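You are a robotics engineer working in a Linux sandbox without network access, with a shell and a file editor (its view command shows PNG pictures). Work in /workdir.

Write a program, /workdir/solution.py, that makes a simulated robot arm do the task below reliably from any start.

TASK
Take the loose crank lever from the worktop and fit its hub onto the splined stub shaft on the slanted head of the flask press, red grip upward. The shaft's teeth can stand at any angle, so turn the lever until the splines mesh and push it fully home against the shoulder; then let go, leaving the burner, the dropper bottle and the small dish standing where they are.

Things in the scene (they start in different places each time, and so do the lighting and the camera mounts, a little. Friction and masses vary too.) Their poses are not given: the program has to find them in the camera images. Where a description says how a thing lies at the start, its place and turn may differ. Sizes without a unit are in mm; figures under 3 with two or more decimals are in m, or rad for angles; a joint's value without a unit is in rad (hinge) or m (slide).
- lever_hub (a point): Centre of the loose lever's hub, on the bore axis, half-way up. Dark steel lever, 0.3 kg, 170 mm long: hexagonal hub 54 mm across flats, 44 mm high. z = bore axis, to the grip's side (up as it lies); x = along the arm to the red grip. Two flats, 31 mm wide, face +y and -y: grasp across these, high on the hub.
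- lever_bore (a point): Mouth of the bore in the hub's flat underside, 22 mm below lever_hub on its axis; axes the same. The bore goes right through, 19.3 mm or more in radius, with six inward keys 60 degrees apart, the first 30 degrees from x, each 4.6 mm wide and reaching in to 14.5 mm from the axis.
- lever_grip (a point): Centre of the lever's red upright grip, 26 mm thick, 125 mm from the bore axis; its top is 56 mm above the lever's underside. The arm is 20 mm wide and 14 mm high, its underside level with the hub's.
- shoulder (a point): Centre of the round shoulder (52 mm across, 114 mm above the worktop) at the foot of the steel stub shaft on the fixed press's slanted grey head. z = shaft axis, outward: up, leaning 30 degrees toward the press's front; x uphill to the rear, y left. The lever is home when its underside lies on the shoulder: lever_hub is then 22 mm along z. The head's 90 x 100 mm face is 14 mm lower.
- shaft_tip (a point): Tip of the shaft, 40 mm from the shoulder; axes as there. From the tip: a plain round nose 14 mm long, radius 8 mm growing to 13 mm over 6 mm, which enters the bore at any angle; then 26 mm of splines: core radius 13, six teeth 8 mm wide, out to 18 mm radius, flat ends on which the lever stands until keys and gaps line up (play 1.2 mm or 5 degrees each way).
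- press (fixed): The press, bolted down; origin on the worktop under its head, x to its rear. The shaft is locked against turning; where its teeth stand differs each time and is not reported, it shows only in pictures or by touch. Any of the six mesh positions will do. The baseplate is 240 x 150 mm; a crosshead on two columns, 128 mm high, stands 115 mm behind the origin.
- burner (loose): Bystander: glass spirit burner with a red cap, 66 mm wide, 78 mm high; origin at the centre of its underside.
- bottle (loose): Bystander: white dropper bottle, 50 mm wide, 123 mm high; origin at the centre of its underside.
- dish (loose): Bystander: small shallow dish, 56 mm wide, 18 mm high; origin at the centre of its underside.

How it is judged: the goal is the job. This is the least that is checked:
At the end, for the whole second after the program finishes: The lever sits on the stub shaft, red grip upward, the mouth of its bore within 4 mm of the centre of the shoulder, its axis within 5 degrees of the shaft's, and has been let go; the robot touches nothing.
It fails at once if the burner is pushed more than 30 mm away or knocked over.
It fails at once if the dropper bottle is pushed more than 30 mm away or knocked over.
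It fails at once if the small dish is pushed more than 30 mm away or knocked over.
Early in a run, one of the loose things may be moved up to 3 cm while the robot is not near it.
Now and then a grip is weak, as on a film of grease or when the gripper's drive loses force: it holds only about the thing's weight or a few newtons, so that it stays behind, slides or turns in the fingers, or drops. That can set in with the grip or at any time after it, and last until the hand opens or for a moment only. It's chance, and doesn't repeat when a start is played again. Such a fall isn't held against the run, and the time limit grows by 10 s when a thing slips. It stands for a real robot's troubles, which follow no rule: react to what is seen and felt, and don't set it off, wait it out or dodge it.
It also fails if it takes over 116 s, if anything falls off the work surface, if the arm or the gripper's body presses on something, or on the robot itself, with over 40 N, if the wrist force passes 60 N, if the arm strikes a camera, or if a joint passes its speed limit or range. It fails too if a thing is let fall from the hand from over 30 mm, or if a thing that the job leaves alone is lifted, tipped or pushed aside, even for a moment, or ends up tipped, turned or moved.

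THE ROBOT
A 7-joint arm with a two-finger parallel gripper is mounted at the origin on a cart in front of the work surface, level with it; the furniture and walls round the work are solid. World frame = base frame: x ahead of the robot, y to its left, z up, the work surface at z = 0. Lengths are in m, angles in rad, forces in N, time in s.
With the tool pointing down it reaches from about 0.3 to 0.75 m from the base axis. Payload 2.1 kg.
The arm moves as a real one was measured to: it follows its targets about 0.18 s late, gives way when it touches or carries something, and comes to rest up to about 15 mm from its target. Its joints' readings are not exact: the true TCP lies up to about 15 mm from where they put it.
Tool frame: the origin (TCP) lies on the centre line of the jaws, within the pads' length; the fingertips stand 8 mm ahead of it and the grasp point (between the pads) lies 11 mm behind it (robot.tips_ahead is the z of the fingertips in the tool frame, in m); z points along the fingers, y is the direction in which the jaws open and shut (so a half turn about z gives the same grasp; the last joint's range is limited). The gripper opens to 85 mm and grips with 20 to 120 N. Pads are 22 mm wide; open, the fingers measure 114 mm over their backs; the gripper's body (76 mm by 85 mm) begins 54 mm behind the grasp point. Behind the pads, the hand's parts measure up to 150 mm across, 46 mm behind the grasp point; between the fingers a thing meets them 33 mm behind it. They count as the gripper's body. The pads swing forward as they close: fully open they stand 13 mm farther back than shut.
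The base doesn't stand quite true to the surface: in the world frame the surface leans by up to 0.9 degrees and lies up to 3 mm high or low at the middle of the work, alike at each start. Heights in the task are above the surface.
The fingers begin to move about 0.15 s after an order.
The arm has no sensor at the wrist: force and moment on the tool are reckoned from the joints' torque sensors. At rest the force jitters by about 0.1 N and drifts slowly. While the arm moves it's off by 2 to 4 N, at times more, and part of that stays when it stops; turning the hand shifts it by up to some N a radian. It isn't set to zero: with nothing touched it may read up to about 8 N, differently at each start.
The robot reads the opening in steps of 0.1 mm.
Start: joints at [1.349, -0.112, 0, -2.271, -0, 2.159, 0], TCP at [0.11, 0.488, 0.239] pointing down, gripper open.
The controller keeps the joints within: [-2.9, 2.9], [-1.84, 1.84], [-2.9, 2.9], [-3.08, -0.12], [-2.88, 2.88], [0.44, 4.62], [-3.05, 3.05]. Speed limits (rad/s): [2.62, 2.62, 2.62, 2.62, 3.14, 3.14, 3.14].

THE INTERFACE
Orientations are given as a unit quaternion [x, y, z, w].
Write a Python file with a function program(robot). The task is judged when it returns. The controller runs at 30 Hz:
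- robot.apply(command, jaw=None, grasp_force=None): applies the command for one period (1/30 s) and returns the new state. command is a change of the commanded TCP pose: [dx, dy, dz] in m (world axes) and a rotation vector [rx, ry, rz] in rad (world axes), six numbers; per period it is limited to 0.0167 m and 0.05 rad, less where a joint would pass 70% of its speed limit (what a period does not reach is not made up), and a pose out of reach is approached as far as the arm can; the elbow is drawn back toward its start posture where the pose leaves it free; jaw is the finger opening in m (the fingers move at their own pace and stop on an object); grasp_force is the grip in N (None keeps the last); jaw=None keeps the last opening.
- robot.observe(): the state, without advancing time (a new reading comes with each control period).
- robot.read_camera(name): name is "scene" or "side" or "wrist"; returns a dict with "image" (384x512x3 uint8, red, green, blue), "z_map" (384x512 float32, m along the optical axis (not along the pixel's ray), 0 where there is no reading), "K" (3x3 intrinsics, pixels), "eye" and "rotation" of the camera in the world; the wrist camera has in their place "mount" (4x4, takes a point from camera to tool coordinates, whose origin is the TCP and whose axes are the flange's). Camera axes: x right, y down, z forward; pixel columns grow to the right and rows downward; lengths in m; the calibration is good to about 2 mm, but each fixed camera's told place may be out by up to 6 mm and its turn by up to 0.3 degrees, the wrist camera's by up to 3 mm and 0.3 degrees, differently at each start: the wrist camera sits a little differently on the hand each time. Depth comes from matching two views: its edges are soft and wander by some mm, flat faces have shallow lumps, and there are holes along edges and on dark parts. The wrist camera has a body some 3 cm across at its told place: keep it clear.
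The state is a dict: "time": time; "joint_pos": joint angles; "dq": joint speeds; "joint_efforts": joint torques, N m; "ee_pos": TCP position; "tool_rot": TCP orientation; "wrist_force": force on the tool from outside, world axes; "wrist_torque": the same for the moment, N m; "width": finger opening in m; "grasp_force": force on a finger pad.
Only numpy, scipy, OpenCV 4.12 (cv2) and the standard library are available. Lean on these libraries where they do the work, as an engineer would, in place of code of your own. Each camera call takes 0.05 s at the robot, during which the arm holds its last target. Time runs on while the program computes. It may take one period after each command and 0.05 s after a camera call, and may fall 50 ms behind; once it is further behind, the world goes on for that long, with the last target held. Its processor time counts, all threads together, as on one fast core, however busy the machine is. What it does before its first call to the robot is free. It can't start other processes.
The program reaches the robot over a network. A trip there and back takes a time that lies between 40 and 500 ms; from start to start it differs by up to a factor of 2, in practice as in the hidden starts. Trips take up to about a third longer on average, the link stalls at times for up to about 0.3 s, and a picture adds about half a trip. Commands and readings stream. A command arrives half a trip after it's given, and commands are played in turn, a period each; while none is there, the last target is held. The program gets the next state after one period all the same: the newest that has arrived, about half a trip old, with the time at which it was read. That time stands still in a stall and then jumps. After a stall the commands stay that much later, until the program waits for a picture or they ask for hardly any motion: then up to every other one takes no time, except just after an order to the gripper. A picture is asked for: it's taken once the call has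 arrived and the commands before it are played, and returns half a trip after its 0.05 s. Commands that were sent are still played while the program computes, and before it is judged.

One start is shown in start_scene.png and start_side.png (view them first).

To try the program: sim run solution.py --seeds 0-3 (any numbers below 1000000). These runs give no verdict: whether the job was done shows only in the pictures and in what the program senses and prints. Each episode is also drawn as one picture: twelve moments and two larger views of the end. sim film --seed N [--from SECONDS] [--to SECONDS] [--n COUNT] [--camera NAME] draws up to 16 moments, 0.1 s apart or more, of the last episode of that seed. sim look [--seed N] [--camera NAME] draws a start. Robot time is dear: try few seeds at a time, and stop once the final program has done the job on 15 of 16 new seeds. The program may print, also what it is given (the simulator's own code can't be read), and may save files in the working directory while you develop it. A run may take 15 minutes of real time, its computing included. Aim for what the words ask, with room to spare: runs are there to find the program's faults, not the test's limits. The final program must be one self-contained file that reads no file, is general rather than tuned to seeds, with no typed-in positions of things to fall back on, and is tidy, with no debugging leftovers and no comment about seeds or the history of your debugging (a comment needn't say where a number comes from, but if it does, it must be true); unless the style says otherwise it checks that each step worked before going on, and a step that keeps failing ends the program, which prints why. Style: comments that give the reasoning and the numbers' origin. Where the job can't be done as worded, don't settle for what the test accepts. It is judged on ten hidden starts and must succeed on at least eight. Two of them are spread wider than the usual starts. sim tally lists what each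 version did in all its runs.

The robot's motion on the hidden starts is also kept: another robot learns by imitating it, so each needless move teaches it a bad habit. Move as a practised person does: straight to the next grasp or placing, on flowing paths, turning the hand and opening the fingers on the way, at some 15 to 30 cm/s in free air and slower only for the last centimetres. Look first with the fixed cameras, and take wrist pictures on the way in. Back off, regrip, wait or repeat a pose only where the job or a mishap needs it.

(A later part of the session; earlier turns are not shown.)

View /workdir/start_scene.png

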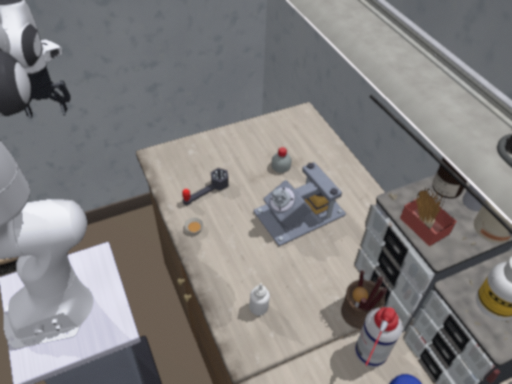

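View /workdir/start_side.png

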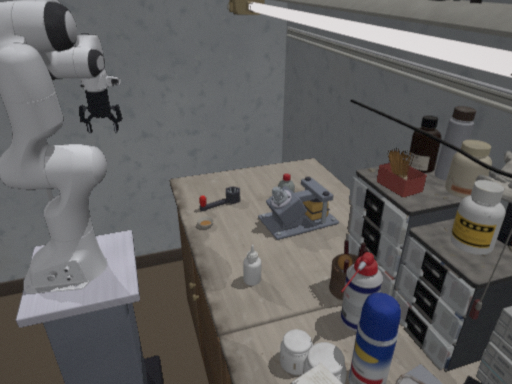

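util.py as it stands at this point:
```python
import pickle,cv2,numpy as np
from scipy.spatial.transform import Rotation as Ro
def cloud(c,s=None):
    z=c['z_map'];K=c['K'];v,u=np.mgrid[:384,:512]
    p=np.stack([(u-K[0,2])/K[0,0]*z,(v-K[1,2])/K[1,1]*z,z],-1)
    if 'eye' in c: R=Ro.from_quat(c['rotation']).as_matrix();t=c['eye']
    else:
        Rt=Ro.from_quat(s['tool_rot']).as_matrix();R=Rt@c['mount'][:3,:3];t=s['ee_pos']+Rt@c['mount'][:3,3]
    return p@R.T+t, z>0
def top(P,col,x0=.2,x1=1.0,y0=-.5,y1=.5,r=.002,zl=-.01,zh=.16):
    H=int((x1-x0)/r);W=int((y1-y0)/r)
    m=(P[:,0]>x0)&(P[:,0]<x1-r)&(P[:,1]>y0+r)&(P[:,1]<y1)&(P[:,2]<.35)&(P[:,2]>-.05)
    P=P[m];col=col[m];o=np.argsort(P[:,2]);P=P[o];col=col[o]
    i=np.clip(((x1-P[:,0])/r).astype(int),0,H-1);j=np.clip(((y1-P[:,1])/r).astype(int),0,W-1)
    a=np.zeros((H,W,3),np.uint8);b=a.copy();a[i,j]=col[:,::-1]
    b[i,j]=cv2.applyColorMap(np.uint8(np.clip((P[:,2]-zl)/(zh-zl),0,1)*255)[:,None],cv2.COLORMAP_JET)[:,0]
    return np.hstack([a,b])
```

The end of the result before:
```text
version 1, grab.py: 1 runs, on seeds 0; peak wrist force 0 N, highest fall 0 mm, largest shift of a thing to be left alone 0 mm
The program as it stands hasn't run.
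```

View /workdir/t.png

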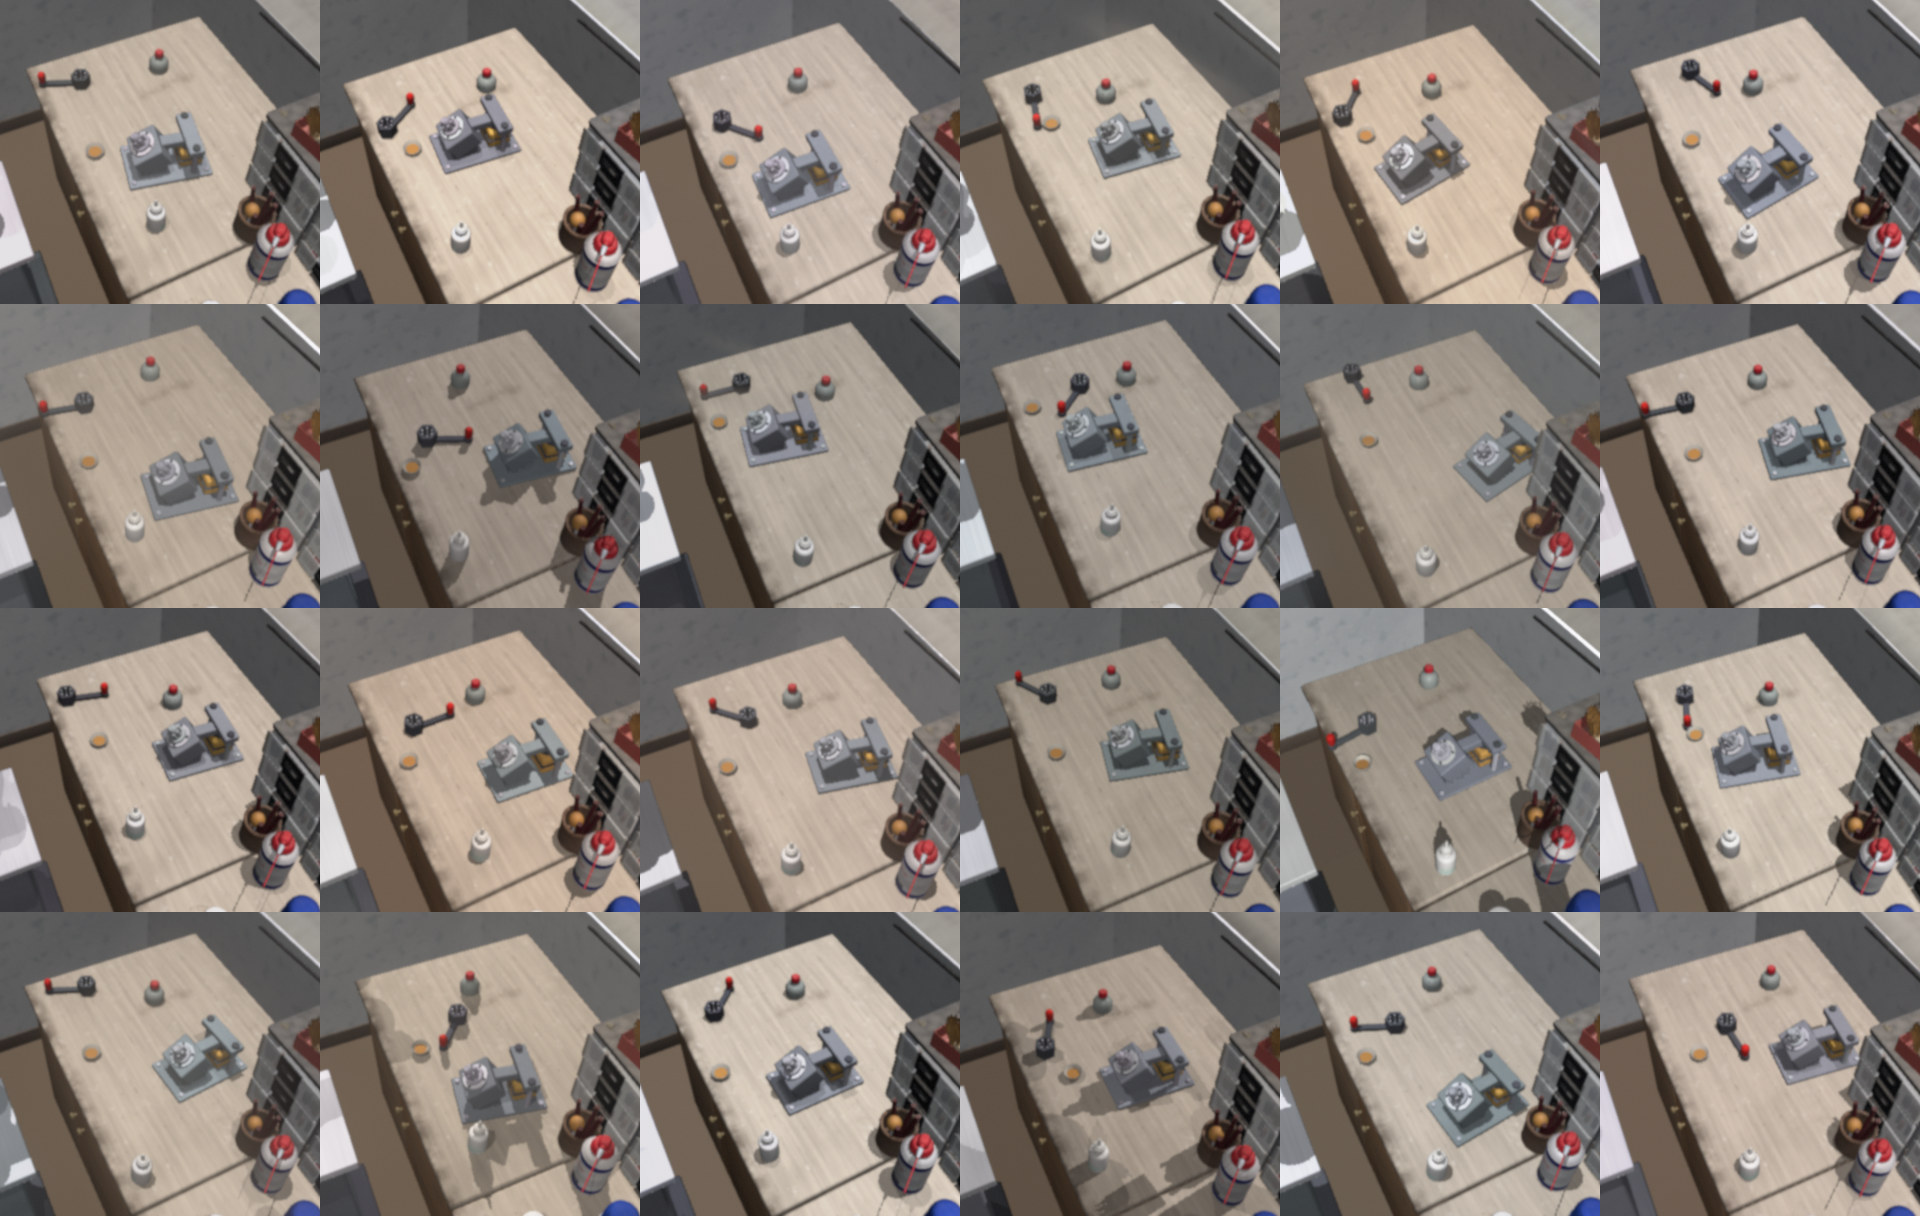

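```bash
cd /workdir; cat > coarse.py <<'E'
import numpy as np, cv2
from scipy import ndimage
from scipy.spatial.transform import Rotation as Ro
class View:
    def __init__(s,cam,R,t):
        s.rgb=cam['image'].astype(np.float32); s.K=cam['K']; s.R=R; s.t=np.asarray(t); s.z=z=cam['z_map']
        v,u=np.mgrid[:z.shape[0],:z.shape[1]]
        s.rays=np.stack([(u-s.K[0,2])/s.K[0,0],(v-s.K[1,2])/s.K[1,1],np.ones(z.shape)],-1)@R.T
        s.P=s.t+s.rays*z[...,None]; s.ok=z>0; s.grey=s.rgb.mean(-1)
    def project(s,P):
        q=(P-s.t)@s.R
        return q[...,:2]/q[...,2:]*s.K[0,0]+s.K[:2,2]
    def sample(s,img,P):
        uv=s.project(P)
        return ndimage.map_coordinates(img,[uv[...,1],uv[...,0]],order=1,mode='nearest')
def fixed(c): return View(c,Ro.from_quat(c['rotation']).as_matrix(),c['eye'])
def table(v):
    P=v.P[::3,::3][v.ok[::3,::3]]
    P=P[(P[:,0]>.3)&(P[:,0]<.85)&(abs(P[:,1])<.5)]
    c=np.zeros(3);A=np.c_[P[:,:2],np.ones(len(P))]
    for tol in(.025,.01,.005):
        m=abs(P[:,2]-A@c)<tol; c=np.linalg.lstsq(A[m],P[m,2],rcond=None)[0]
    return c
def lever(v,c):
    h=v.P[...,2]-v.P[...,:2]@c[:2]-c[2]
    r,g,b=np.moveaxis(v.rgb,-1,0)
    red=(r>1.8*g)&(r>1.8*b)&(r>50)
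    n,lab,st,cen=cv2.connectedComponentsWithStats(red.astype(np.uint8))
    wood=np.median(v.grey[v.ok&(abs(h)<.004)])
    dark=np.clip(1.6-2*v.grey/wood,0,1)*~red; hh=np.where(v.ok,h,.02)
    out=[]
    for i in range(1,n):
        if st[i,4]<6: continue
        ray=v.rays[int(round(cen[i,1])),int(round(cen[i,0]))]
        G=v.t+ray*(.04+c[2]+c[:2]@v.t[:2]-v.t[2])/(ray[2]-c[:2]@ray[:2])
        m=(lab==i)&v.ok
        if m.any() and np.median(h[m])>.09: continue
        a=np.radians(np.arange(0,360,2.))
        d=np.c_[np.cos(a),np.sin(a),0*a]; G[2]-=.04
        H=G-.125*d
        arm=v.sample(dark,H[:,None]+d[:,None]*np.linspace(.04,.1,8)[:,None]+[0,0,.01]).mean(1)
        ring=np.array([[.018*np.cos(k),.018*np.sin(k),z] for k in np.arange(8)*np.pi/4 for z in(.01,.04)])
        hub=v.sample(dark,H[:,None]+ring).mean(1)
        top=v.sample(hh,H[:,None]+ring[1::2]).mean(1)
        sc=arm*hub*np.exp(-((top-.036)/.025)**2)
        k=sc.argmax(); out.append((sc[k],H[k],a[k],top[k]))
    return sorted(out,key=lambda o:-o[0])
def press(v,c):
    P=v.P[v.ok]; h=P[:,2]-P[:,:2]@c[:2]-c[2]
    r=.004;x0,y0=.25,-.5;N=(175,250)
    i=((P[:,0]-x0)/r).astype(int);j=((P[:,1]-y0)/r).astype(int)
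    m=(i>=0)&(i<N[0])&(j>=0)&(j<N[1])&(h<.3)&(h>-.02)
    Hm=np.full(N,-1.,np.float32);np.maximum.at(Hm,(i[m],j[m]),h[m])
    return Hm
E
python3 -c "
from util import *;from coarse import *
d=pickle.load(open('data/g0.pkl','rb'))
for n in ['scene','side']:
    v=fixed(d[n]);c=table(v);print(c,lever(v,c))
v=fixed(d['scene']);c=table(v)
Hm=press(v,c)
np.set_printoptions(linewidth=250)
print((Hm[70:135:2,92:145:1]*1000).astype(int).clip(-1)[::-1,::-2])
"
```

```text
[-0.01198648  0.00873086  0.01012612] [(np.float64(0.5513524571184845), array([0.37926874, 0.36542878, 0.00743869]), np.float64(0.13962634015954636), np.float64(0.03411852594888574)), (np.float64(0.0008821580521024542), array([0.73742875, 0.44261025, 0.00411291]), np.float64(4.6774823953448035), np.float64(0.009064097231103121))]
[-0.00748669  0.00712974  0.00345679] [(np.float64(0.8506720769649511), array([0.37635177, 0.35981364, 0.00240184]), np.float64(0.13962634015954636), np.float64(0.034020583500167026)), (np.float64(0.3452415194229935), array([ 0.69050966, -0.23472291, -0.00394477]), np.float64(4.39822971502571), np.float64(0.0383695868388849)), (np.float64(0.1476674406658486), array([ 0.51623481, -0.7130058 , -0.00505812]), np.float64(1.1519173063162575), np.float64(0.0328307540915245)), (np.float64(0.06319370347092623), array([6.89822051e-01, 2.12798407e-01, 3.26896326e-04]), np.float64(1.2217304763960306), np.float64(0.01105712734257894))]
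[[ -1  -1  -1  -1  -1  -1  -1  -1  -1  -1  -1  -1  -1  -1  -1  -1  51  50  45  -1  14   2   7   7   4   1   3]
 [ -1  -1  -1  -1  73  -1  -1  -1  -1  -1  -1  90  -1  -1  -1  -1  -1  -1  60  59  -1  15  -1  -1   7   8   9]
 [ 18  -1  -1  -1  -1  -1  -1  -1 103 106 108  -1  -1  -1  -1  -1  -1  -1  -1  -1  67  -1  15  16  11  15  10]
 [  2   7  23  21  -1  -1  90  99 107  -1  -1  -1 111 106 106  -1  94  90  89  -1  -1  -1  24  18  15  17  14]
 [  2  -1  -1   0  -1  -1  30  -1  -1  -1  -1 121 121 118 112  -1 113  -1 106  -1  -1  87  90  87  12  18  18]
 [ -1  -1   0   3   7  -1  94  25  -1  -1  -1 123 119 119 119 117 116 116 110 108  -1  -1  -1  30  11  -1  18]
 [ -1   6  -1   5  -1  15  -1  -1  73  -1  62 120  -1 119 121 118 118 118 120  -1 118  -1 114 109 110 105  19]
 [ -1   2   2  -1  -1  16  -1  -1  -1 109 113 117 123 118 118 120  -1 119 122 120 121  -1 122 119  34 115  13]
 [  4  -1  -1   7  -1  -1  -1  36  -1  -1  -1  -1  -1 115 117 118 119 121 122 120 125 123 125 126 125 126 122]
 [ -1  -1  12  -1  -1  -1  -1  -1  -1  -1  61  66  75  -1  91  -1 113 116 120 123  -1 126 123 130 129 130 113]
 [ -1  -1  -1  -1  -1  -1  -1  -1  -1  -1  -1  -1  -1  -1  92 101 105 113 112 116 123 119 125 130 124 121 123]
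 [ -1  -1  -1  -1  -1  -1  -1  -1  -1  -1  -1  -1  -1  89  -1  -1 107 106 107  77  65  69  12  12  17 111  10]
 [ -1  -1  -1  -1  -1  -1  -1  -1  -1  -1  -1  -1  83  -1  36  43 107 112 108  58  49  21  13  19  14  12   7]
 [ -1  -1  -1  -1  -1  -1  -1  -1  -1  -1  -1  -1  -1  -1  99  -1 107 110 101   8  13  13  -1  -1  14  13   7]
 [ -1  -1  -1  -1  -1  -1  -1  -1  -1  -1  80  -1  -1  98  -1 107 112 108 111  31  10  12  -1  -1  13  13   3]
 [ 35  -1  -1  -1  -1  -1  -1  -1  -1  -1  -1  -1  -1 102 106 111 111 108  -1  30   7  14   9  12  12   4  -1]
 [ -1  -1  -1  -1  -1  -1  -1  -1  -1  -1  -1 105  -1 105 107 111 111 108  -1  20  41   9  11  12  12   8  -1]
 [ -1  -1  -1  -1  -1  -1  84  -1  -1  -1 113 112 112  -1  -1 116  -1  -1  81  -1  75  74  12  10  10   0   0]
 [ -1  -1  -1  -1  -1  -1  -1  -1 105  -1 118 119 122 120 119 119  -1 117 115  -1  45  79  10  10  15   3  -1]
 [ -1  -1  -1  -1  -1  -1  -1  93 102 110 114 117 121  -1 122 122 123 123  -1 121 103  85  13   4   5   2   1]
 [ -1  -1  -1  -1  -1  -1  -1  -1  -1 107 111 118 118 119 118 125 118 122 121 125 122  68  12  10  -1   1   1]
 [ -1  -1  -1  -1  -1  -1  -1  -1  -1 109 113 119 121 120 120 117 121 119 124 121 122  12  13   8   4   2   0]
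 [ 20  -1  -1  -1  -1  -1  -1  -1  -1  -1  -1  -1 123 124 122 121 119 122 118 114 111  12  16  14   4   0   2]
 [ -1  26  -1  -1  -1  -1  -1  -1  -1  -1  -1 131 132  -1 125 116 112 116 112 110 107   9   9   5   5   6   5]
 [  8   1  30  -1  -1  66  -1  -1  -1  -1  -1  -1 139 141 129 114 112 112 108 103 100  11   8   0   2   3   4]
 [ -1  -1   5   4  35  34  -1  -1 102  -1  -1  -1  -1 145 140 116 111 102 107  99  95  14   6   5   6  -1   5]
 [ -1   2   0  -1  -1  12  13  10  92  78 116  21 143 147 150 104 100  92  89  92  12  11   3   2   0   1   5]
 [ -1  -1   1   8   9  12  13  13   8  10  11  16 126 141  97  84  88  88  85  76  16  17   8   6   1   0   0]
 [  1   4   2  -1   9   9   9  11  11   7  12  13  12  13  14  12  15  10  13  15  12  13   2   5   0  -1   1]
 [  6   0   5  -1  -1   4   2   8   2   7  -1   7   7   9   5  11  12  11   6  12  10  18   2  -1   2   1   1]
 [  6   5   4  -1  -1  -1   0  -1  -1  -1   0   0   3   5   2  12   8  10  -1  12  14  11   2   6   2   5   6]
 [  0   4   5  -1  -1   0   3  -1  -1  -1  -1  -1  -1  -1  -1   1   2   5   8  10   7   5   6   1   2   4   2]
 [  6  -1   5   0  -1   0  -1  -1  -1  -1  -1  -1  -1  -1  -1   0   0  -1   2   2   2   4   0   2   3   3  -1]]
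```

```bash
cd /workdir; cat coarse.py > probe.py; cat >> probe.py <<'E'
import pickle
def down(yaw): return Ro.from_euler('z',yaw)*Ro.from_euler('x',np.pi)
def program(robot):
    s=robot.observe(); S={'p':s['ee_pos'].copy(),'R':Ro.from_quat(s['tool_rot'])}; log=[];pics=[]
    def step(p,R,**k):
        st=robot.apply(np.r_[p-S['p'],(R*S['R'].inv()).as_rotvec()],**k); S['p']=p;S['R']=R; log.append((p,R.as_quat(),st))
    def go(p,R,T,w=0):
        p0,R0=S['p'],S['R'];rv=(R*R0.inv()).as_rotvec();n=int(T*30)
        for i in range(1,n+1):
            u=i/n;u=u*u*(3-2*u);step(p0+(p-p0)*u,Ro.from_rotvec(rv*u)*R0)
        for i in range(int(w*30)): step(S['p'],S['R'])
    def pic():
        t=robot.observe()['time'];c=robot.read_camera('wrist');pics.append((c,robot.observe()));print(t,robot.observe()['time'])
    v=fixed(robot.read_camera('scene'));c=table(v);_,H,a,_=lever(v,c)[0]
    go(H+[0,0,.15],down(a),2,1);pic()
    go(H+[0,0,.09],down(a),.7,1);pic()
    go(H+[0,0,.28],down(a),1,0)
    Rs=Ro.from_euler('z',-.17)*Ro.from_euler('y',-np.pi/6);O=np.array([.61,-.03,.114])
    go(O+[0,0,.2],down(-.17),2,1);pic()
    go(O+Rs.apply([.045,0,.13]),Rs*down(0),1,1);pic()
    go(O+Rs.apply([.025,0,.09]),Rs*down(0),.7,1);pic()
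    pickle.dump((log,pics),open('data/p0.pkl','wb'))
E
sim run probe.py --seeds 0; python3 -c "
from util import *
log,pics=pickle.load(open('data/p0.pkl','rb'))
np.set_printoptions(precision=1,suppress=True,linewidth=200)
for p,q,s in log[::5]: print('%.2f'%s['time'],p*1000,(s['ee_pos']-p)*1000,np.degrees((Ro.from_quat(s['tool_rot'])*Ro.from_quat(q).inv()).as_rotvec()),s['wrist_force'],s['wrist_torque']*10)
rows=[]
for c,s in pics:
    P,m=cloud(c,s);z=P[...,2]
    k=cv2.applyColorMap(np.uint8(np.clip((z+.01)/(.07 if len(rows)<2 else .17),0,1)*255),cv2.COLORMAP_JET); k[~m]=0
    rows.append(np.vstack([c['image'][:,:,::-1],k]))
cv2.imwrite('t.png',cv2.resize(np.hstack(rows[:2]),None,fx=1.5,fy=1.5));cv2.imwrite('t2.png',cv2.resize(np.hstack(rows[2:]),None,fx=1.3,fy=1.3))
"
```

View /workdir/t.png

View /workdir/t2.png

```text
seed 0: ran (18.11 s)
  peaks (forces smoothed over 0.04 s; joint_speed as a share of its limit): {'wrist_N': 1.51, 'joint_speed': 0.44}
  printed:
    3.5167 4.2083
    5.8333 6.6167
    10.6083 11.4417
    13.4333 14.175
    15.8333 16.6
seed 0 drawn, picture: /workdir/pics/film_2_0.png
1 run
0.52 [110.3 488.  240.1] [-0.2  0.1  0.1] [ 0.  -0.   0.1] [ 1.8  1.9 -4. ] [ 2.4 -4.8 -1.3]
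0.67 [117.6 484.7 237.8] [-7.5  3.4  2.3] [0.  0.  1.9] [ 1.7  2.  -4. ] [ 2.4 -4.9 -1.3]
0.82 [133.9 477.3 232.8] [-23.8  10.9   7.3] [ 0.  -0.   6.1] [ 1.8  2.1 -4.1] [ 2.6 -4.9 -1.3]
1.04 [157.3 466.6 225.6] [-47.2  21.5  14.5] [ 0.  -0.  12.2] [ 1.9  2.  -3.9] [ 2.6 -5.1 -1.4]
1.18 [185.9 453.6 216.9] [-75.   34.4  23.3] [ 0.  -0.  19.4] [ 1.1  2.5 -4.1] [ 3.4 -4.2 -1.6]
1.38 [217.9 439.  207. ] [-94.9  45.2  32.2] [-0.   0.1 24.9] [ 0.8  4.5 -5. ] [ 6.1 -4.3 -2.2]
1.55 [251.4 423.7 196.7] [-108.2   51.1   37.6] [-0.3  0.4 28.7] [ 1.1  3.5 -4.5] [ 4.6 -4.1 -1.8]
1.67 [284.5 408.6 186.6] [-123.2   58.    42.7] [-0.2  0.6 32.9] [ 0.7  3.9 -4.3] [ 5.4 -3.2 -1.8]
1.81 [315.4 394.5 177.1] [-129.3   60.4   45. ] [-0.1  0.7 34.6] [ 2.4  2.2 -4. ] [ 2.4 -6.  -1.7]
2.04 [342.1 382.4 168.8] [-111.    51.2   39.5] [ 0.1  0.7 30. ] [ 3.7  2.  -4.8] [ 1.8 -7.9 -2.1]
2.22 [362.9 372.9 162.5] [-96.7  43.8  34.9] [ 0.1  0.7 26.4] [ 3.4  0.3 -5. ] [-1.4 -7.3 -1.6]
2.35 [375.8 367.  158.5] [-84.2  36.1  30. ] [ 0.1  0.6 23.2] [ 5.2 -0.6 -4.9] [-2.9 -9.7 -2.2]
2.49 [379.3 365.4 157.4] [-63.5  22.9  21.5] [-0.1  0.4 17.5] [ 5.3 -0.9 -5.3] [-3.3 -9.8 -2.3]
2.68 [379.3 365.4 157.4] [-36.    6.   11.2] [-0.3  0.2 10. ] [ 5.4 -2.3 -5. ] [-5.3 -9.5 -2.4]
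2.83 [379.3 365.4 157.4] [-19.5  -2.3   6.3] [-0.5 -0.   5.8] [ 5.8 -2.4 -3.4] [-4.8 -9.9 -2.6]
2.99 [379.3 365.4 157.4] [-7.1 -7.6  2.4] [-0.7 -0.1  2.6] [ 5.8 -1.9 -4.9] [-4.5 -9.8 -2.5]
3.15 [379.3 365.4 157.4] [-2.6 -9.1  0.8] [-0.8 -0.2  1.5] [ 6.  -3.3 -5. ] [-7.  -9.9 -2.6]
3.36 [379.3 365.4 157.4] [-2.4 -8.1  1. ] [-0.7 -0.2  1.2] [ 5.4 -3.2 -4.1] [-6.7 -9.3 -2.5]
4.24 [379.3 365.4 157. ] [-2.9 -7.4  1.4] [-0.6 -0.1  1.1] [ 5.6 -2.3 -4.2] [-5.3 -9.7 -2.7]
4.38 [379.3 365.4 145.5] [-2.9 -7.4 12.9] [-0.6 -0.1  1.1] [ 5.6 -2.4 -4.6] [-5.5 -9.6 -2.7]
4.59 [379.3 365.4 125.3] [-2.9 -7.4 33.1] [-0.6 -0.1  1.1] [ 5.6 -2.3 -4.5] [-5.5 -9.7 -2.7]
4.71 [379.3 365.4 106. ] [-2.9 -7.4 52.4] [-0.6 -0.1  1. ] [ 5.5 -2.4 -4.5] [-5.5 -9.5 -2.6]
4.90 [379.3 365.4  97.4] [-2.7 -7.2 60.2] [-0.6 -0.1  1. ] [ 5.7 -2.5 -4.1] [-5.9 -9.8 -2.8]
5.08 [379.3 365.4  97.4] [-0.6 -5.7 50.5] [-0.7 -0.3  1.1] [ 6.1 -2.3 -2.7] [ -4.8 -10.6  -2.9]
5.22 [379.3 365.4  97.4] [ 1.4 -4.1 34.2] [-0.8 -0.3  1. ] [ 7.3 -2.4 -2.7] [ -4.8 -12.4  -3.3]
5.34 [379.3 365.4  97.4] [ 2.1 -3.3 18.7] [-1.  -0.2  0.9] [ 6.2 -2.1 -3. ] [ -4.1 -10.6  -2.8]
5.53 [379.3 365.4  97.4] [ 2.5 -3.1  1.8] [-1.2 -0.1  0.9] [ 6.9 -3.1 -4.6] [ -6.1 -11.9  -3.1]
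5.75 [379.3 365.4  97.4] [ 2.8 -2.9 -0.1] [-1.2 -0.1  0.8] [ 6.8 -2.9 -3.3] [ -5.7 -11.7  -3.1]
5.83 [379.3 365.4  97.4] [ 2.9 -2.8 -0.2] [-1.1 -0.1  0.8] [ 6.4 -2.4 -3.9] [ -5.1 -11.1  -3. ]
6.75 [379.3 365.4 111.5] [  2.4  -2.3 -14.4] [-0.9  0.1  0.8] [ 7.1 -2.3 -3.8] [ -5.2 -12.1  -3.2]
6.95 [379.3 365.4 146.7] [  2.4  -2.3 -49.6] [-0.9  0.1  0.8] [ 6.8 -2.3 -3.8] [ -5.  -11.8  -3.1]
7.13 [379.3 365.4 192.4] [  2.4  -2.3 -95.3] [-0.9  0.1  0.8] [ 6.7 -2.2 -3.9] [ -4.8 -11.8  -3.1]
7.26 [379.3 365.4 238.2] [   2.6   -2.  -140.3] [-0.8  0.   0.8] [ 7.1 -2.6 -5.2] [ -5.9 -12.3  -3.3]
7.44 [379.3 365.4 273.4] [   3.4   -0.6 -164. ] [-0.4 -0.2  0.8] [ 6.9 -3.3 -7.7] [ -7.8 -12.1  -3.5]
7.60 [379.3 365.4 287.4] [   3.4    1.1 -146.2] [-0.2 -0.   0.8] [ 7.7 -2.9 -6.9] [ -7.  -13.4  -3.8]
7.78 [383.8 357.6 288. ] [ -1.3  10.8 -93.9] [0.4 0.1 1.1] [ 6.6 -1.5 -5.6] [ -5.  -11.4  -3.3]
7.88 [396.4 336.1 289.4] [-14.9  32.2 -62.2] [0.7 0.1 2. ] [ 6.1 -2.4 -5. ] [ -6.5 -10.5  -3.1]
8.12 [415.3 303.6 291.6] [-36.5  63.2 -12.6] [1.1 0.1 3.4] [ 6.3 -2.1 -4. ] [ -6.2 -11.1  -3.4]
8.27 [439.1 262.9 294.3] [-60.1 102.9  -7.1] [1.1 0.1 5.2] [ 5.5 -2.1 -4.4] [-6.5 -9.9 -3.1]
8.47 [466.1 216.7 297.4] [-79.1 138.5 -10.6] [0.8 0.2 5.9] [ 6.1 -1.5 -5.1] [ -5.6 -11.4  -3.6]
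8.62 [494.6 167.7 300.7] [-91.  166.5 -14.1] [0.5 0.2 6. ] [ 4.8 -1.5 -5.1] [-5.1 -8.7 -2.7]
8.78 [523.2 118.7 304. ] [-97.  183.4 -15.5] [0.3 0.2 6.3] [ 6.1 -1.9 -3.9] [ -5.5 -10.3  -3.2]
8.96 [550.2  72.5 307.1] [-96.9 184.1 -15.2] [0.3 0.1 6.2] [ 6.1 -2.6 -4.5] [ -6.6 -10.3  -3.2]
9.07 [573.9  31.8 309.8] [-105.9  196.   -16.5] [0.4 0.  6.7] [ 6.7 -4.2 -3.5] [ -8.4 -11.2  -3.6]
9.28 [592.9  -0.7 312. ] [-99.3 172.5 -15.8] [ 0.6 -0.2  5.8] [ 6.6 -2.9 -4.7] [ -7.3 -11.   -3.8]
9.45 [605.5 -22.2 313.5] [-88.2 143.2 -10.5] [ 0.7 -0.7  4.6] [ 6.6 -3.7 -4.1] [ -8.1 -10.8  -4. ]
9.62 [610. -30. 314.] [-68.  101.1  -6.2] [ 0.1 -1.1  3.1] [ 7.3 -3.7 -4.5] [ -8.  -11.3  -4.1]
9.80 [610. -30. 314.] [-43.5  55.1  -3.7] [-0.7 -1.1  1.2] [ 7.4 -3.9 -3.6] [ -7.7 -11.8  -4. ]
9.96 [610. -30. 314.] [-25.8  25.8  -2.7] [-0.9 -0.9 -0.1] [ 5.8 -5.7 -4.3] [-10.6  -8.9  -3.6]
10.05 [610. -30. 314.] [-17.7  13.   -2.4] [-1.  -0.8 -0.6] [ 6.5 -3.2 -3.8] [ -6.1 -10.2  -3.3]
10.28 [610. -30. 314.] [-6.2 -3.7 -2.2] [-1.2 -0.6 -1.3] [ 6.7 -5.9 -4.5] [-10.9 -10.4  -3.9]
10.46 [610. -30. 314.] [-4.  -2.5 -1.9] [-1.1 -0.5 -1.1] [ 6.5 -4.1 -5.1] [ -8.8 -10.1  -3.7]
10.61 [610. -30. 314.] [-3.6 -0.6 -1.4] [-1.  -0.5 -1. ] [ 6.6 -5.3 -4.1] [-10.4 -10.6  -4.1]
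11.59 [608.1 -29.7 309.2] [-1.   0.1  3. ] [-0.1  1.7 -0.9] [ 5.4 -5.5 -5.1] [-11.4  -8.3  -3.6]
11.77 [603.3 -28.9 297.2] [ 3.8 -0.6 15.1] [ 0.9  7.2 -0.9] [ 5.5 -5.7 -5.2] [-11.5  -8.5  -3.7]
11.93 [597.2 -27.8 281.5] [10.  -1.7 30.7] [ 2.2 14.3 -0.9] [ 5.6 -5.6 -5.2] [-11.5  -8.8  -3.8]
12.10 [591.  -26.7 265.9] [17.  -2.4 46.3] [ 3.5 21.2 -0.9] [ 5.4 -5.7 -4.2] [-11.2  -8.5  -3.9]
12.27 [586.2 -25.9 253.9] [30.1 -2.5 53. ] [ 4.3 23.9 -0.6] [ 5.4 -4.3 -3.6] [-8.4 -6.7 -3.4]
12.43 [584.3 -25.6 249.1] [36.7 -4.6 44.6] [ 3.6 21.1 -0. ] [ 8.4 -3.8 -2.4] [ -6.9 -10.6  -5. ]
12.57 [584.3 -25.6 249.1] [35.  -5.9 30.9] [ 2.4 15.4  0.1] [ 7.6 -4.1 -1.2] [-6.3 -8.3 -5.2]
12.77 [584.3 -25.6 249.1] [25.5 -5.1 11.9] [0.8 7.9 0.2] [ 7.8 -3.8 -1.7] [-4.9 -6.5 -5.7]
12.94 [584.3 -25.6 249.1] [14.6 -2.5 -2.2] [-0.1  3.1  0.4] [ 6.4 -5.1 -1.3] [-6.3 -3.9 -7.1]
13.08 [584.3 -25.6 249.1] [ 8.2 -0.5 -7.3] [-0.1  1.7  0.4] [ 7.1 -4.1 -0.2] [-4.3 -5.1 -6.4]
13.21 [584.3 -25.6 249.1] [ 6.5  0.3 -6.5] [0.  1.4 0.4] [ 6.9 -5.4 -1.5] [-6.7 -2.8 -7.5]
13.43 [584.3 -25.6 249.1] [ 6.7  0.2 -3.6] [-0.   1.1  0.4] [ 5.  -4.2 -1.6] [-5.1  0.2 -5.8]
14.30 [584.7 -25.7 242.7] [ 6.  -0.1  2.7] [-0.2  1.1  0.4] [ 5.6 -4.1 -1.5] [-4.9 -0.6 -5.7]
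14.48 [585.6 -25.8 228.4] [ 5.2  0.  17.1] [-0.2  1.1  0.4] [ 5.6 -4.3 -1.5] [-5.  -0.7 -5.9]
14.65 [586.5 -26.  213.3] [ 4.3  0.1 32.1] [-0.2  1.1  0.4] [ 5.6 -4.3 -1.5] [-5.1 -0.7 -5.9]
14.83 [587.  -26.  204.7] [ 3.1  0.3 39.6] [-0.1  1.1  0.4] [ 6.8 -5.1 -0.5] [-6.  -3.2 -7. ]
15.01 [587.  -26.  204.4] [ 0.1  0.3 33.3] [-0.1  1.   0.4] [ 6.5 -4.2  0.5] [-4.5 -3.9 -6.2]
15.16 [587.  -26.  204.4] [-1.2 -0.1 22.2] [-0.1  0.9  0.4] [ 5.9 -5.6 -0.4] [-6.8 -2.3 -7.5]
15.32 [587.  -26.  204.4] [-1.  -0.4  8.9] [-0.2  1.   0.4] [ 5.9 -4.4 -0.1] [-4.5 -2.8 -6.1]
15.50 [587.  -26.  204.4] [-0.1 -0.5 -0.1] [-0.2  1.1  0.3] [ 5.5 -5.  -0.2] [-5.4 -2.  -6.4]
15.66 [587.  -26.  204.4] [ 0.2 -0.2 -0.7] [-0.1  1.   0.3] [ 7.1 -5.  -0.8] [-5.8 -3.7 -7. ]
15.82 [587.  -26.  204.4] [ 0.2 -0.1 -0.6] [-0.1  1.   0.3] [ 7.  -4.7 -0.6] [-5.3 -3.5 -6.7]
```

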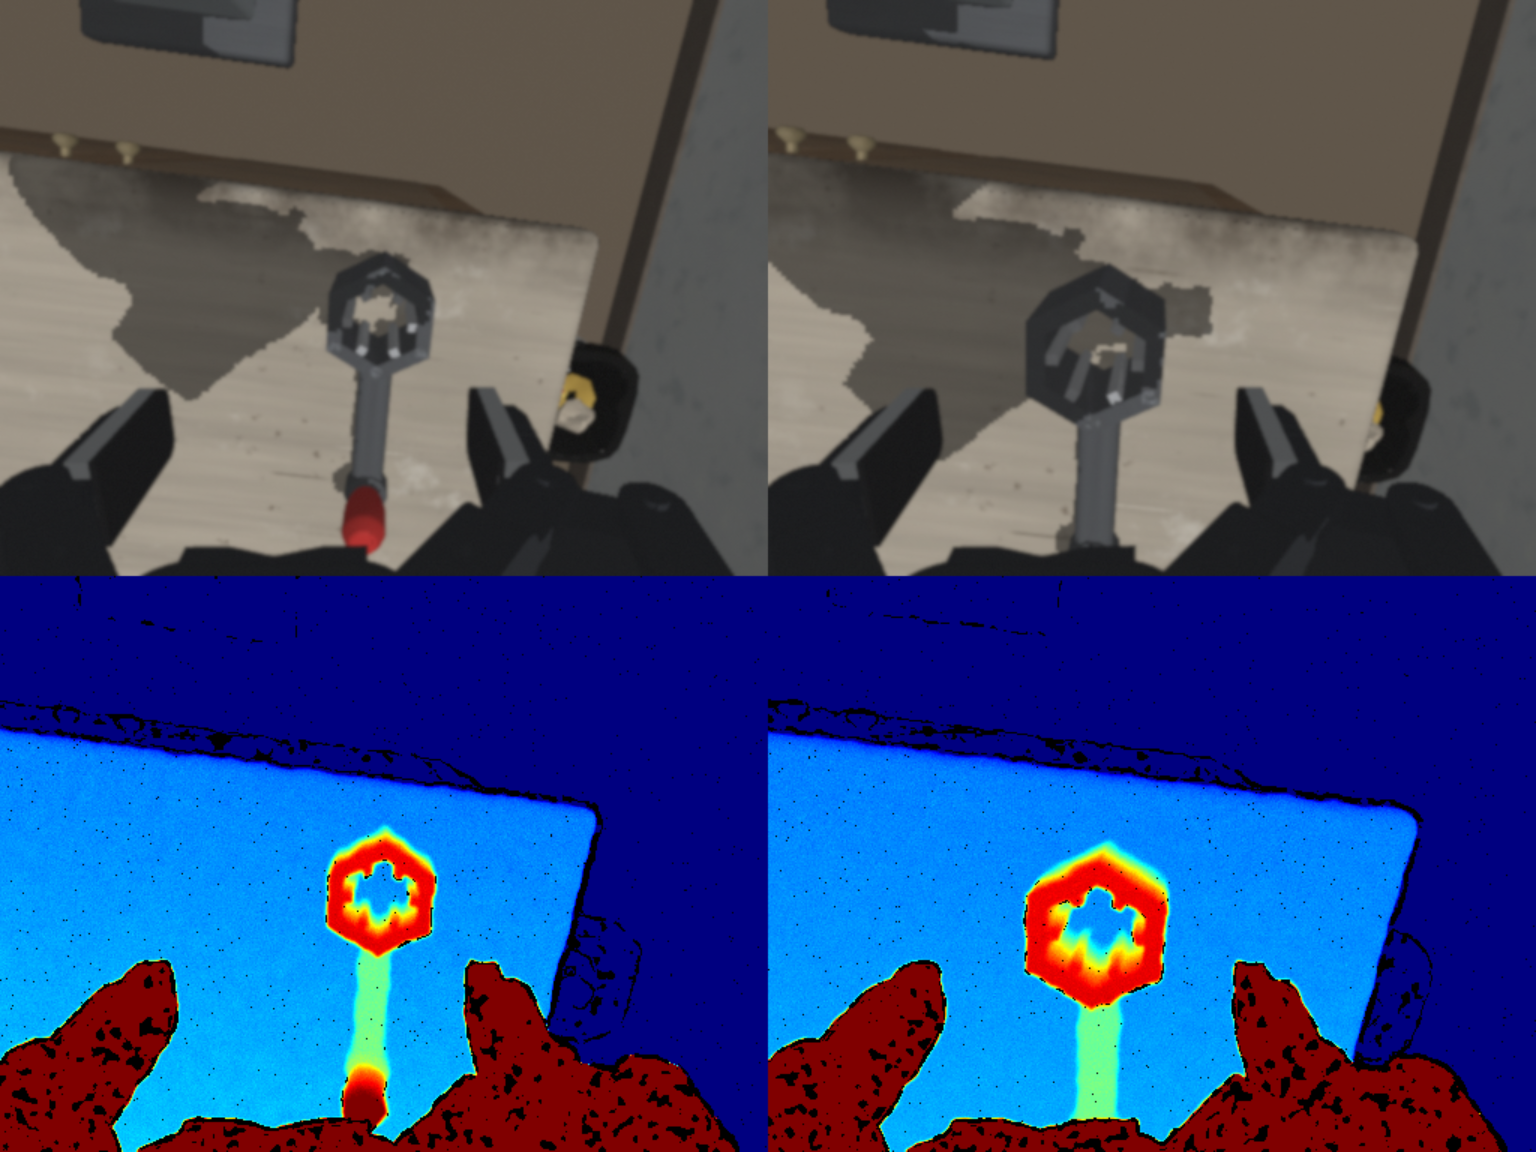

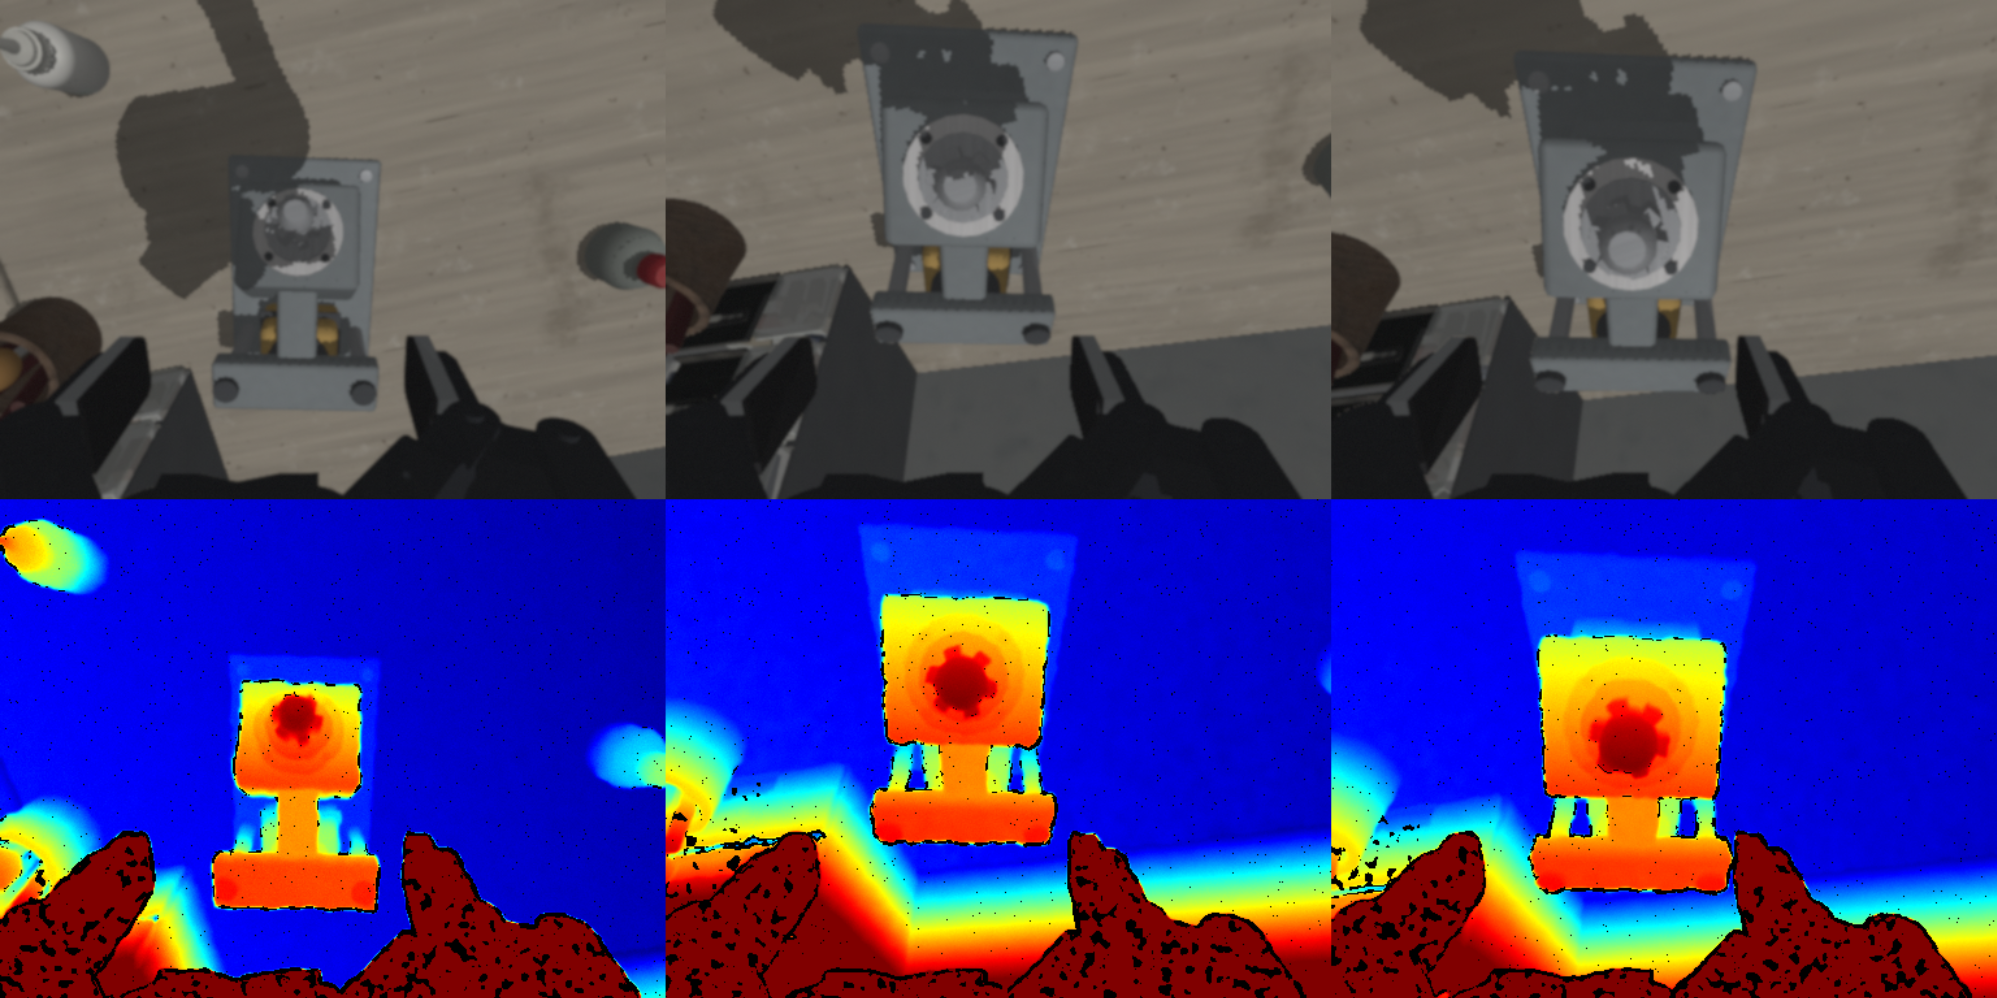

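```bash
cd /workdir; cat > v2.py <<'E'
from util import *
np.set_printoptions(precision=1,suppress=True,linewidth=200)
log,pics=pickle.load(open('data/p0.pkl','rb'))
ims=[]
for c,s in pics[2:]:
    P,m=cloud(c,s);P=P[m]
    Rs=(Ro.from_euler('z',-.2)*Ro.from_euler('y',-np.pi/6)).as_matrix();O=np.array([.61,-.03,.114])
    q=(P-O)@Rs; n=(np.hypot(q[:,0],q[:,1])<.04); t=q[n]; t=t[t[:,2]>np.percentile(t[:,2],99)-.003].mean(0); O=O+Rs@(t-[0,0,.04])
    for it in range(4):
        q=(P-O)@Rs;r=np.hypot(q[:,0],q[:,1])
        f=(r>.042)&(abs(q[:,0])<.04)&(abs(q[:,1])<.045)&(abs(q[:,2]+.014)<.008/(1+it))
        k=np.linalg.lstsq(np.c_[q[f,:2],np.ones(f.sum())],q[f,2],rcond=None)[0]
        O=O+Rs[:,2]*(k[2]+.014);Rs=Rs@Ro.from_rotvec([k[1],-k[0],0]).as_matrix()
        q=(P-O)@Rs;r=np.hypot(q[:,0],q[:,1]);O=O+Rs[:,:2]@q[(r<.02)&(q[:,2]>.036),:2].mean(0)
    print(O*1000,np.degrees(np.arccos(Rs[2,2])),np.degrees(np.arctan2(-Rs[1,2],-Rs[0,2])),q[f,2].std()*1000)
    q=(P-O)@Rs;r=np.hypot(q[:,0],q[:,1])
    print([ (a,round(1000*np.median(q[(r>a/1000)&(r<a/1000+.002),2]),1)) for a in range(0,46,2)])
    im=np.zeros((640,640,3),np.uint8);mm=(abs(q[:,:2])<.0795).all(1);o=q[mm];o=o[np.argsort(o[:,2])]
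    col=cv2.applyColorMap(np.uint8(np.clip((o[:,2]+.025)/.068,0,1)*255)[:,None],cv2.COLORMAP_JET)[:,0]
    for p,k in zip(o,col): cv2.circle(im,(int(320-p[1]*4000),int(320-p[0]*4000)),1,k.tolist(),-1)
    yaw=np.arctan2(-Rs[1,2],-Rs[0,2]);q=(P-O+[0,0,.114])@Ro.from_euler('z',yaw).as_matrix()
    im2=np.zeros((640,640,3),np.uint8);mm=(abs(q[:,:2]-[.04,0])<.159).all(1)&(q[:,2]<.17);o=q[mm];o=o[np.argsort(o[:,2])]
    col=cv2.applyColorMap(np.uint8(np.clip((o[:,2])/.16,0,1)*255)[:,None],cv2.COLORMAP_JET)[:,0]
    for p,k in zip(o,col): cv2.circle(im2,(int(320-p[1]*2000),int(400-p[0]*2000)),1,k.tolist(),-1)
    print([(a,round(1000*np.median(o[(abs(o[:,0]-a/1000)<.004)&(abs(o[:,1])<.01),2]))) for a in range(50,135,8) if ((abs(o[:,0]-a/1000)<.004)&(abs(o[:,1])<.01)).any()])
    ims.append(np.vstack([im,im2]))
cv2.imwrite('t.png',np.hstack(ims))
E
python3 v2.py | sed 's/np.float64//g'
```

View /workdir/t.png

```text
[611.3 -37.1 120.7] 30.672480312873102 -14.649151824079606 0.7474575475472415
[(0, (40.8)), (2, (40.4)), (4, (40.2)), (6, (40.1)), (8, (38.1)), (10, (32.1)), (12, (25.4)), (14, (18.2)), (16, (7.7)), (18, (1.2)), (20, (0.6)), (22, (-0.1)), (24, (-4.3)), (26, (-6.5)), (28, (-7.2)), (30, (-7.5)), (32, (-7.8)), (34, (-9.8)), (36, (-12.9)), (38, (-13.5)), (40, (-13.9)), (42, (-14.2)), (44, (-14.5))]
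[(50, 115), (58, 108), (66, 108), (74, 108), (82, 108), (90, 108), (98, 108), (106, 108), (114, 113), (122, 121), (130, 121)]
[566.9 -16.8 271. ] 29.760234261969366 -10.987716847349317 1.1030810178157655
[(0, (36.5)), (2, (35.8)), (4, (34.6)), (6, (34.6)), (8, (33.7)), (10, (33.4)), (12, (30.6)), (14, (31.9)), (16, (-149.3)), (18, (-155.3)), (20, (-149.0)), (22, (-145.0)), (24, (26.0)), (26, (35.5)), (28, (35.4)), (30, (35.6)), (32, (33.8)), (34, (32.0)), (36, (25.1)), (38, (19.1)), (40, (-2.1)), (42, (-6.8)), (44, (-7.1))]
[(50, -16), (58, -23), (66, -25), (74, -26), (82, -27), (90, -29), (98, -37), (106, -41), (114, -41), (122, -40), (130, -41)]
[nan nan nan] 14.696273294669938 -61.018329962866545 nan
[(0, (nan)), (2, (nan)), (4, (nan)), (6, (nan)), (8, (nan)), (10, (nan)), (12, (nan)), (14, (nan)), (16, (nan)), (18, (nan)), (20, (nan)), (22, (nan)), (24, (nan)), (26, (nan)), (28, (nan)), (30, (nan)), (32, (nan)), (34, (nan)), (36, (nan)), (38, (nan)), (40, (nan)), (42, (nan)), (44, (nan))]
/workdir/v2.py:14: RuntimeWarning: Mean of empty slice.
  q=(P-O)@Rs;r=np.hypot(q[:,0],q[:,1]);O=O+Rs[:,:2]@q[(r<.02)&(q[:,2]>.036),:2].mean(0)
numpy/_core/_methods.py:136: RuntimeWarning: invalid value encountered in divide
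  ret = um.true_divide(
numpy/_core/_methods.py:222: RuntimeWarning: Degrees of freedom <= 0 for slice
  ret = _var(a, axis=axis, dtype=dtype, out=out, ddof=ddof,
numpy/_core/_methods.py:180: RuntimeWarning: invalid value encountered in divide
  arrmean = um.true_divide(arrmean, div, out=arrmean,
numpy/_core/_methods.py:214: RuntimeWarning: invalid value encountered in scalar divide
  ret = ret.dtype.type(ret / rcount)
numpy/_core/fromnumeric.py:3860: RuntimeWarning: Mean of empty slice.
  return _methods._mean(a, axis=axis, dtype=dtype,
numpy/_core/_methods.py:144: RuntimeWarning: invalid value encountered in scalar divide
  ret = ret.dtype.type(ret / rcount)
Traceback (most recent call last):
  File "/workdir/v2.py", line 19, in <module>
    col=cv2.applyColorMap(np.uint8(np.clip((o[:,2]+.025)/.068,0,1)*255)[:,None],cv2.COLORMAP_JET)[:,0]
        ~~~~~~~~~~~~~~~~~~~~~~~~~~~~~~~~~~~~~~~~~~~~~~~~~~~~~~~~~~~~~~~~~~~~~~~~~~~~~~~~~~~~~~~~~^^^^^
TypeError: 'NoneType' object is not subscriptable
```

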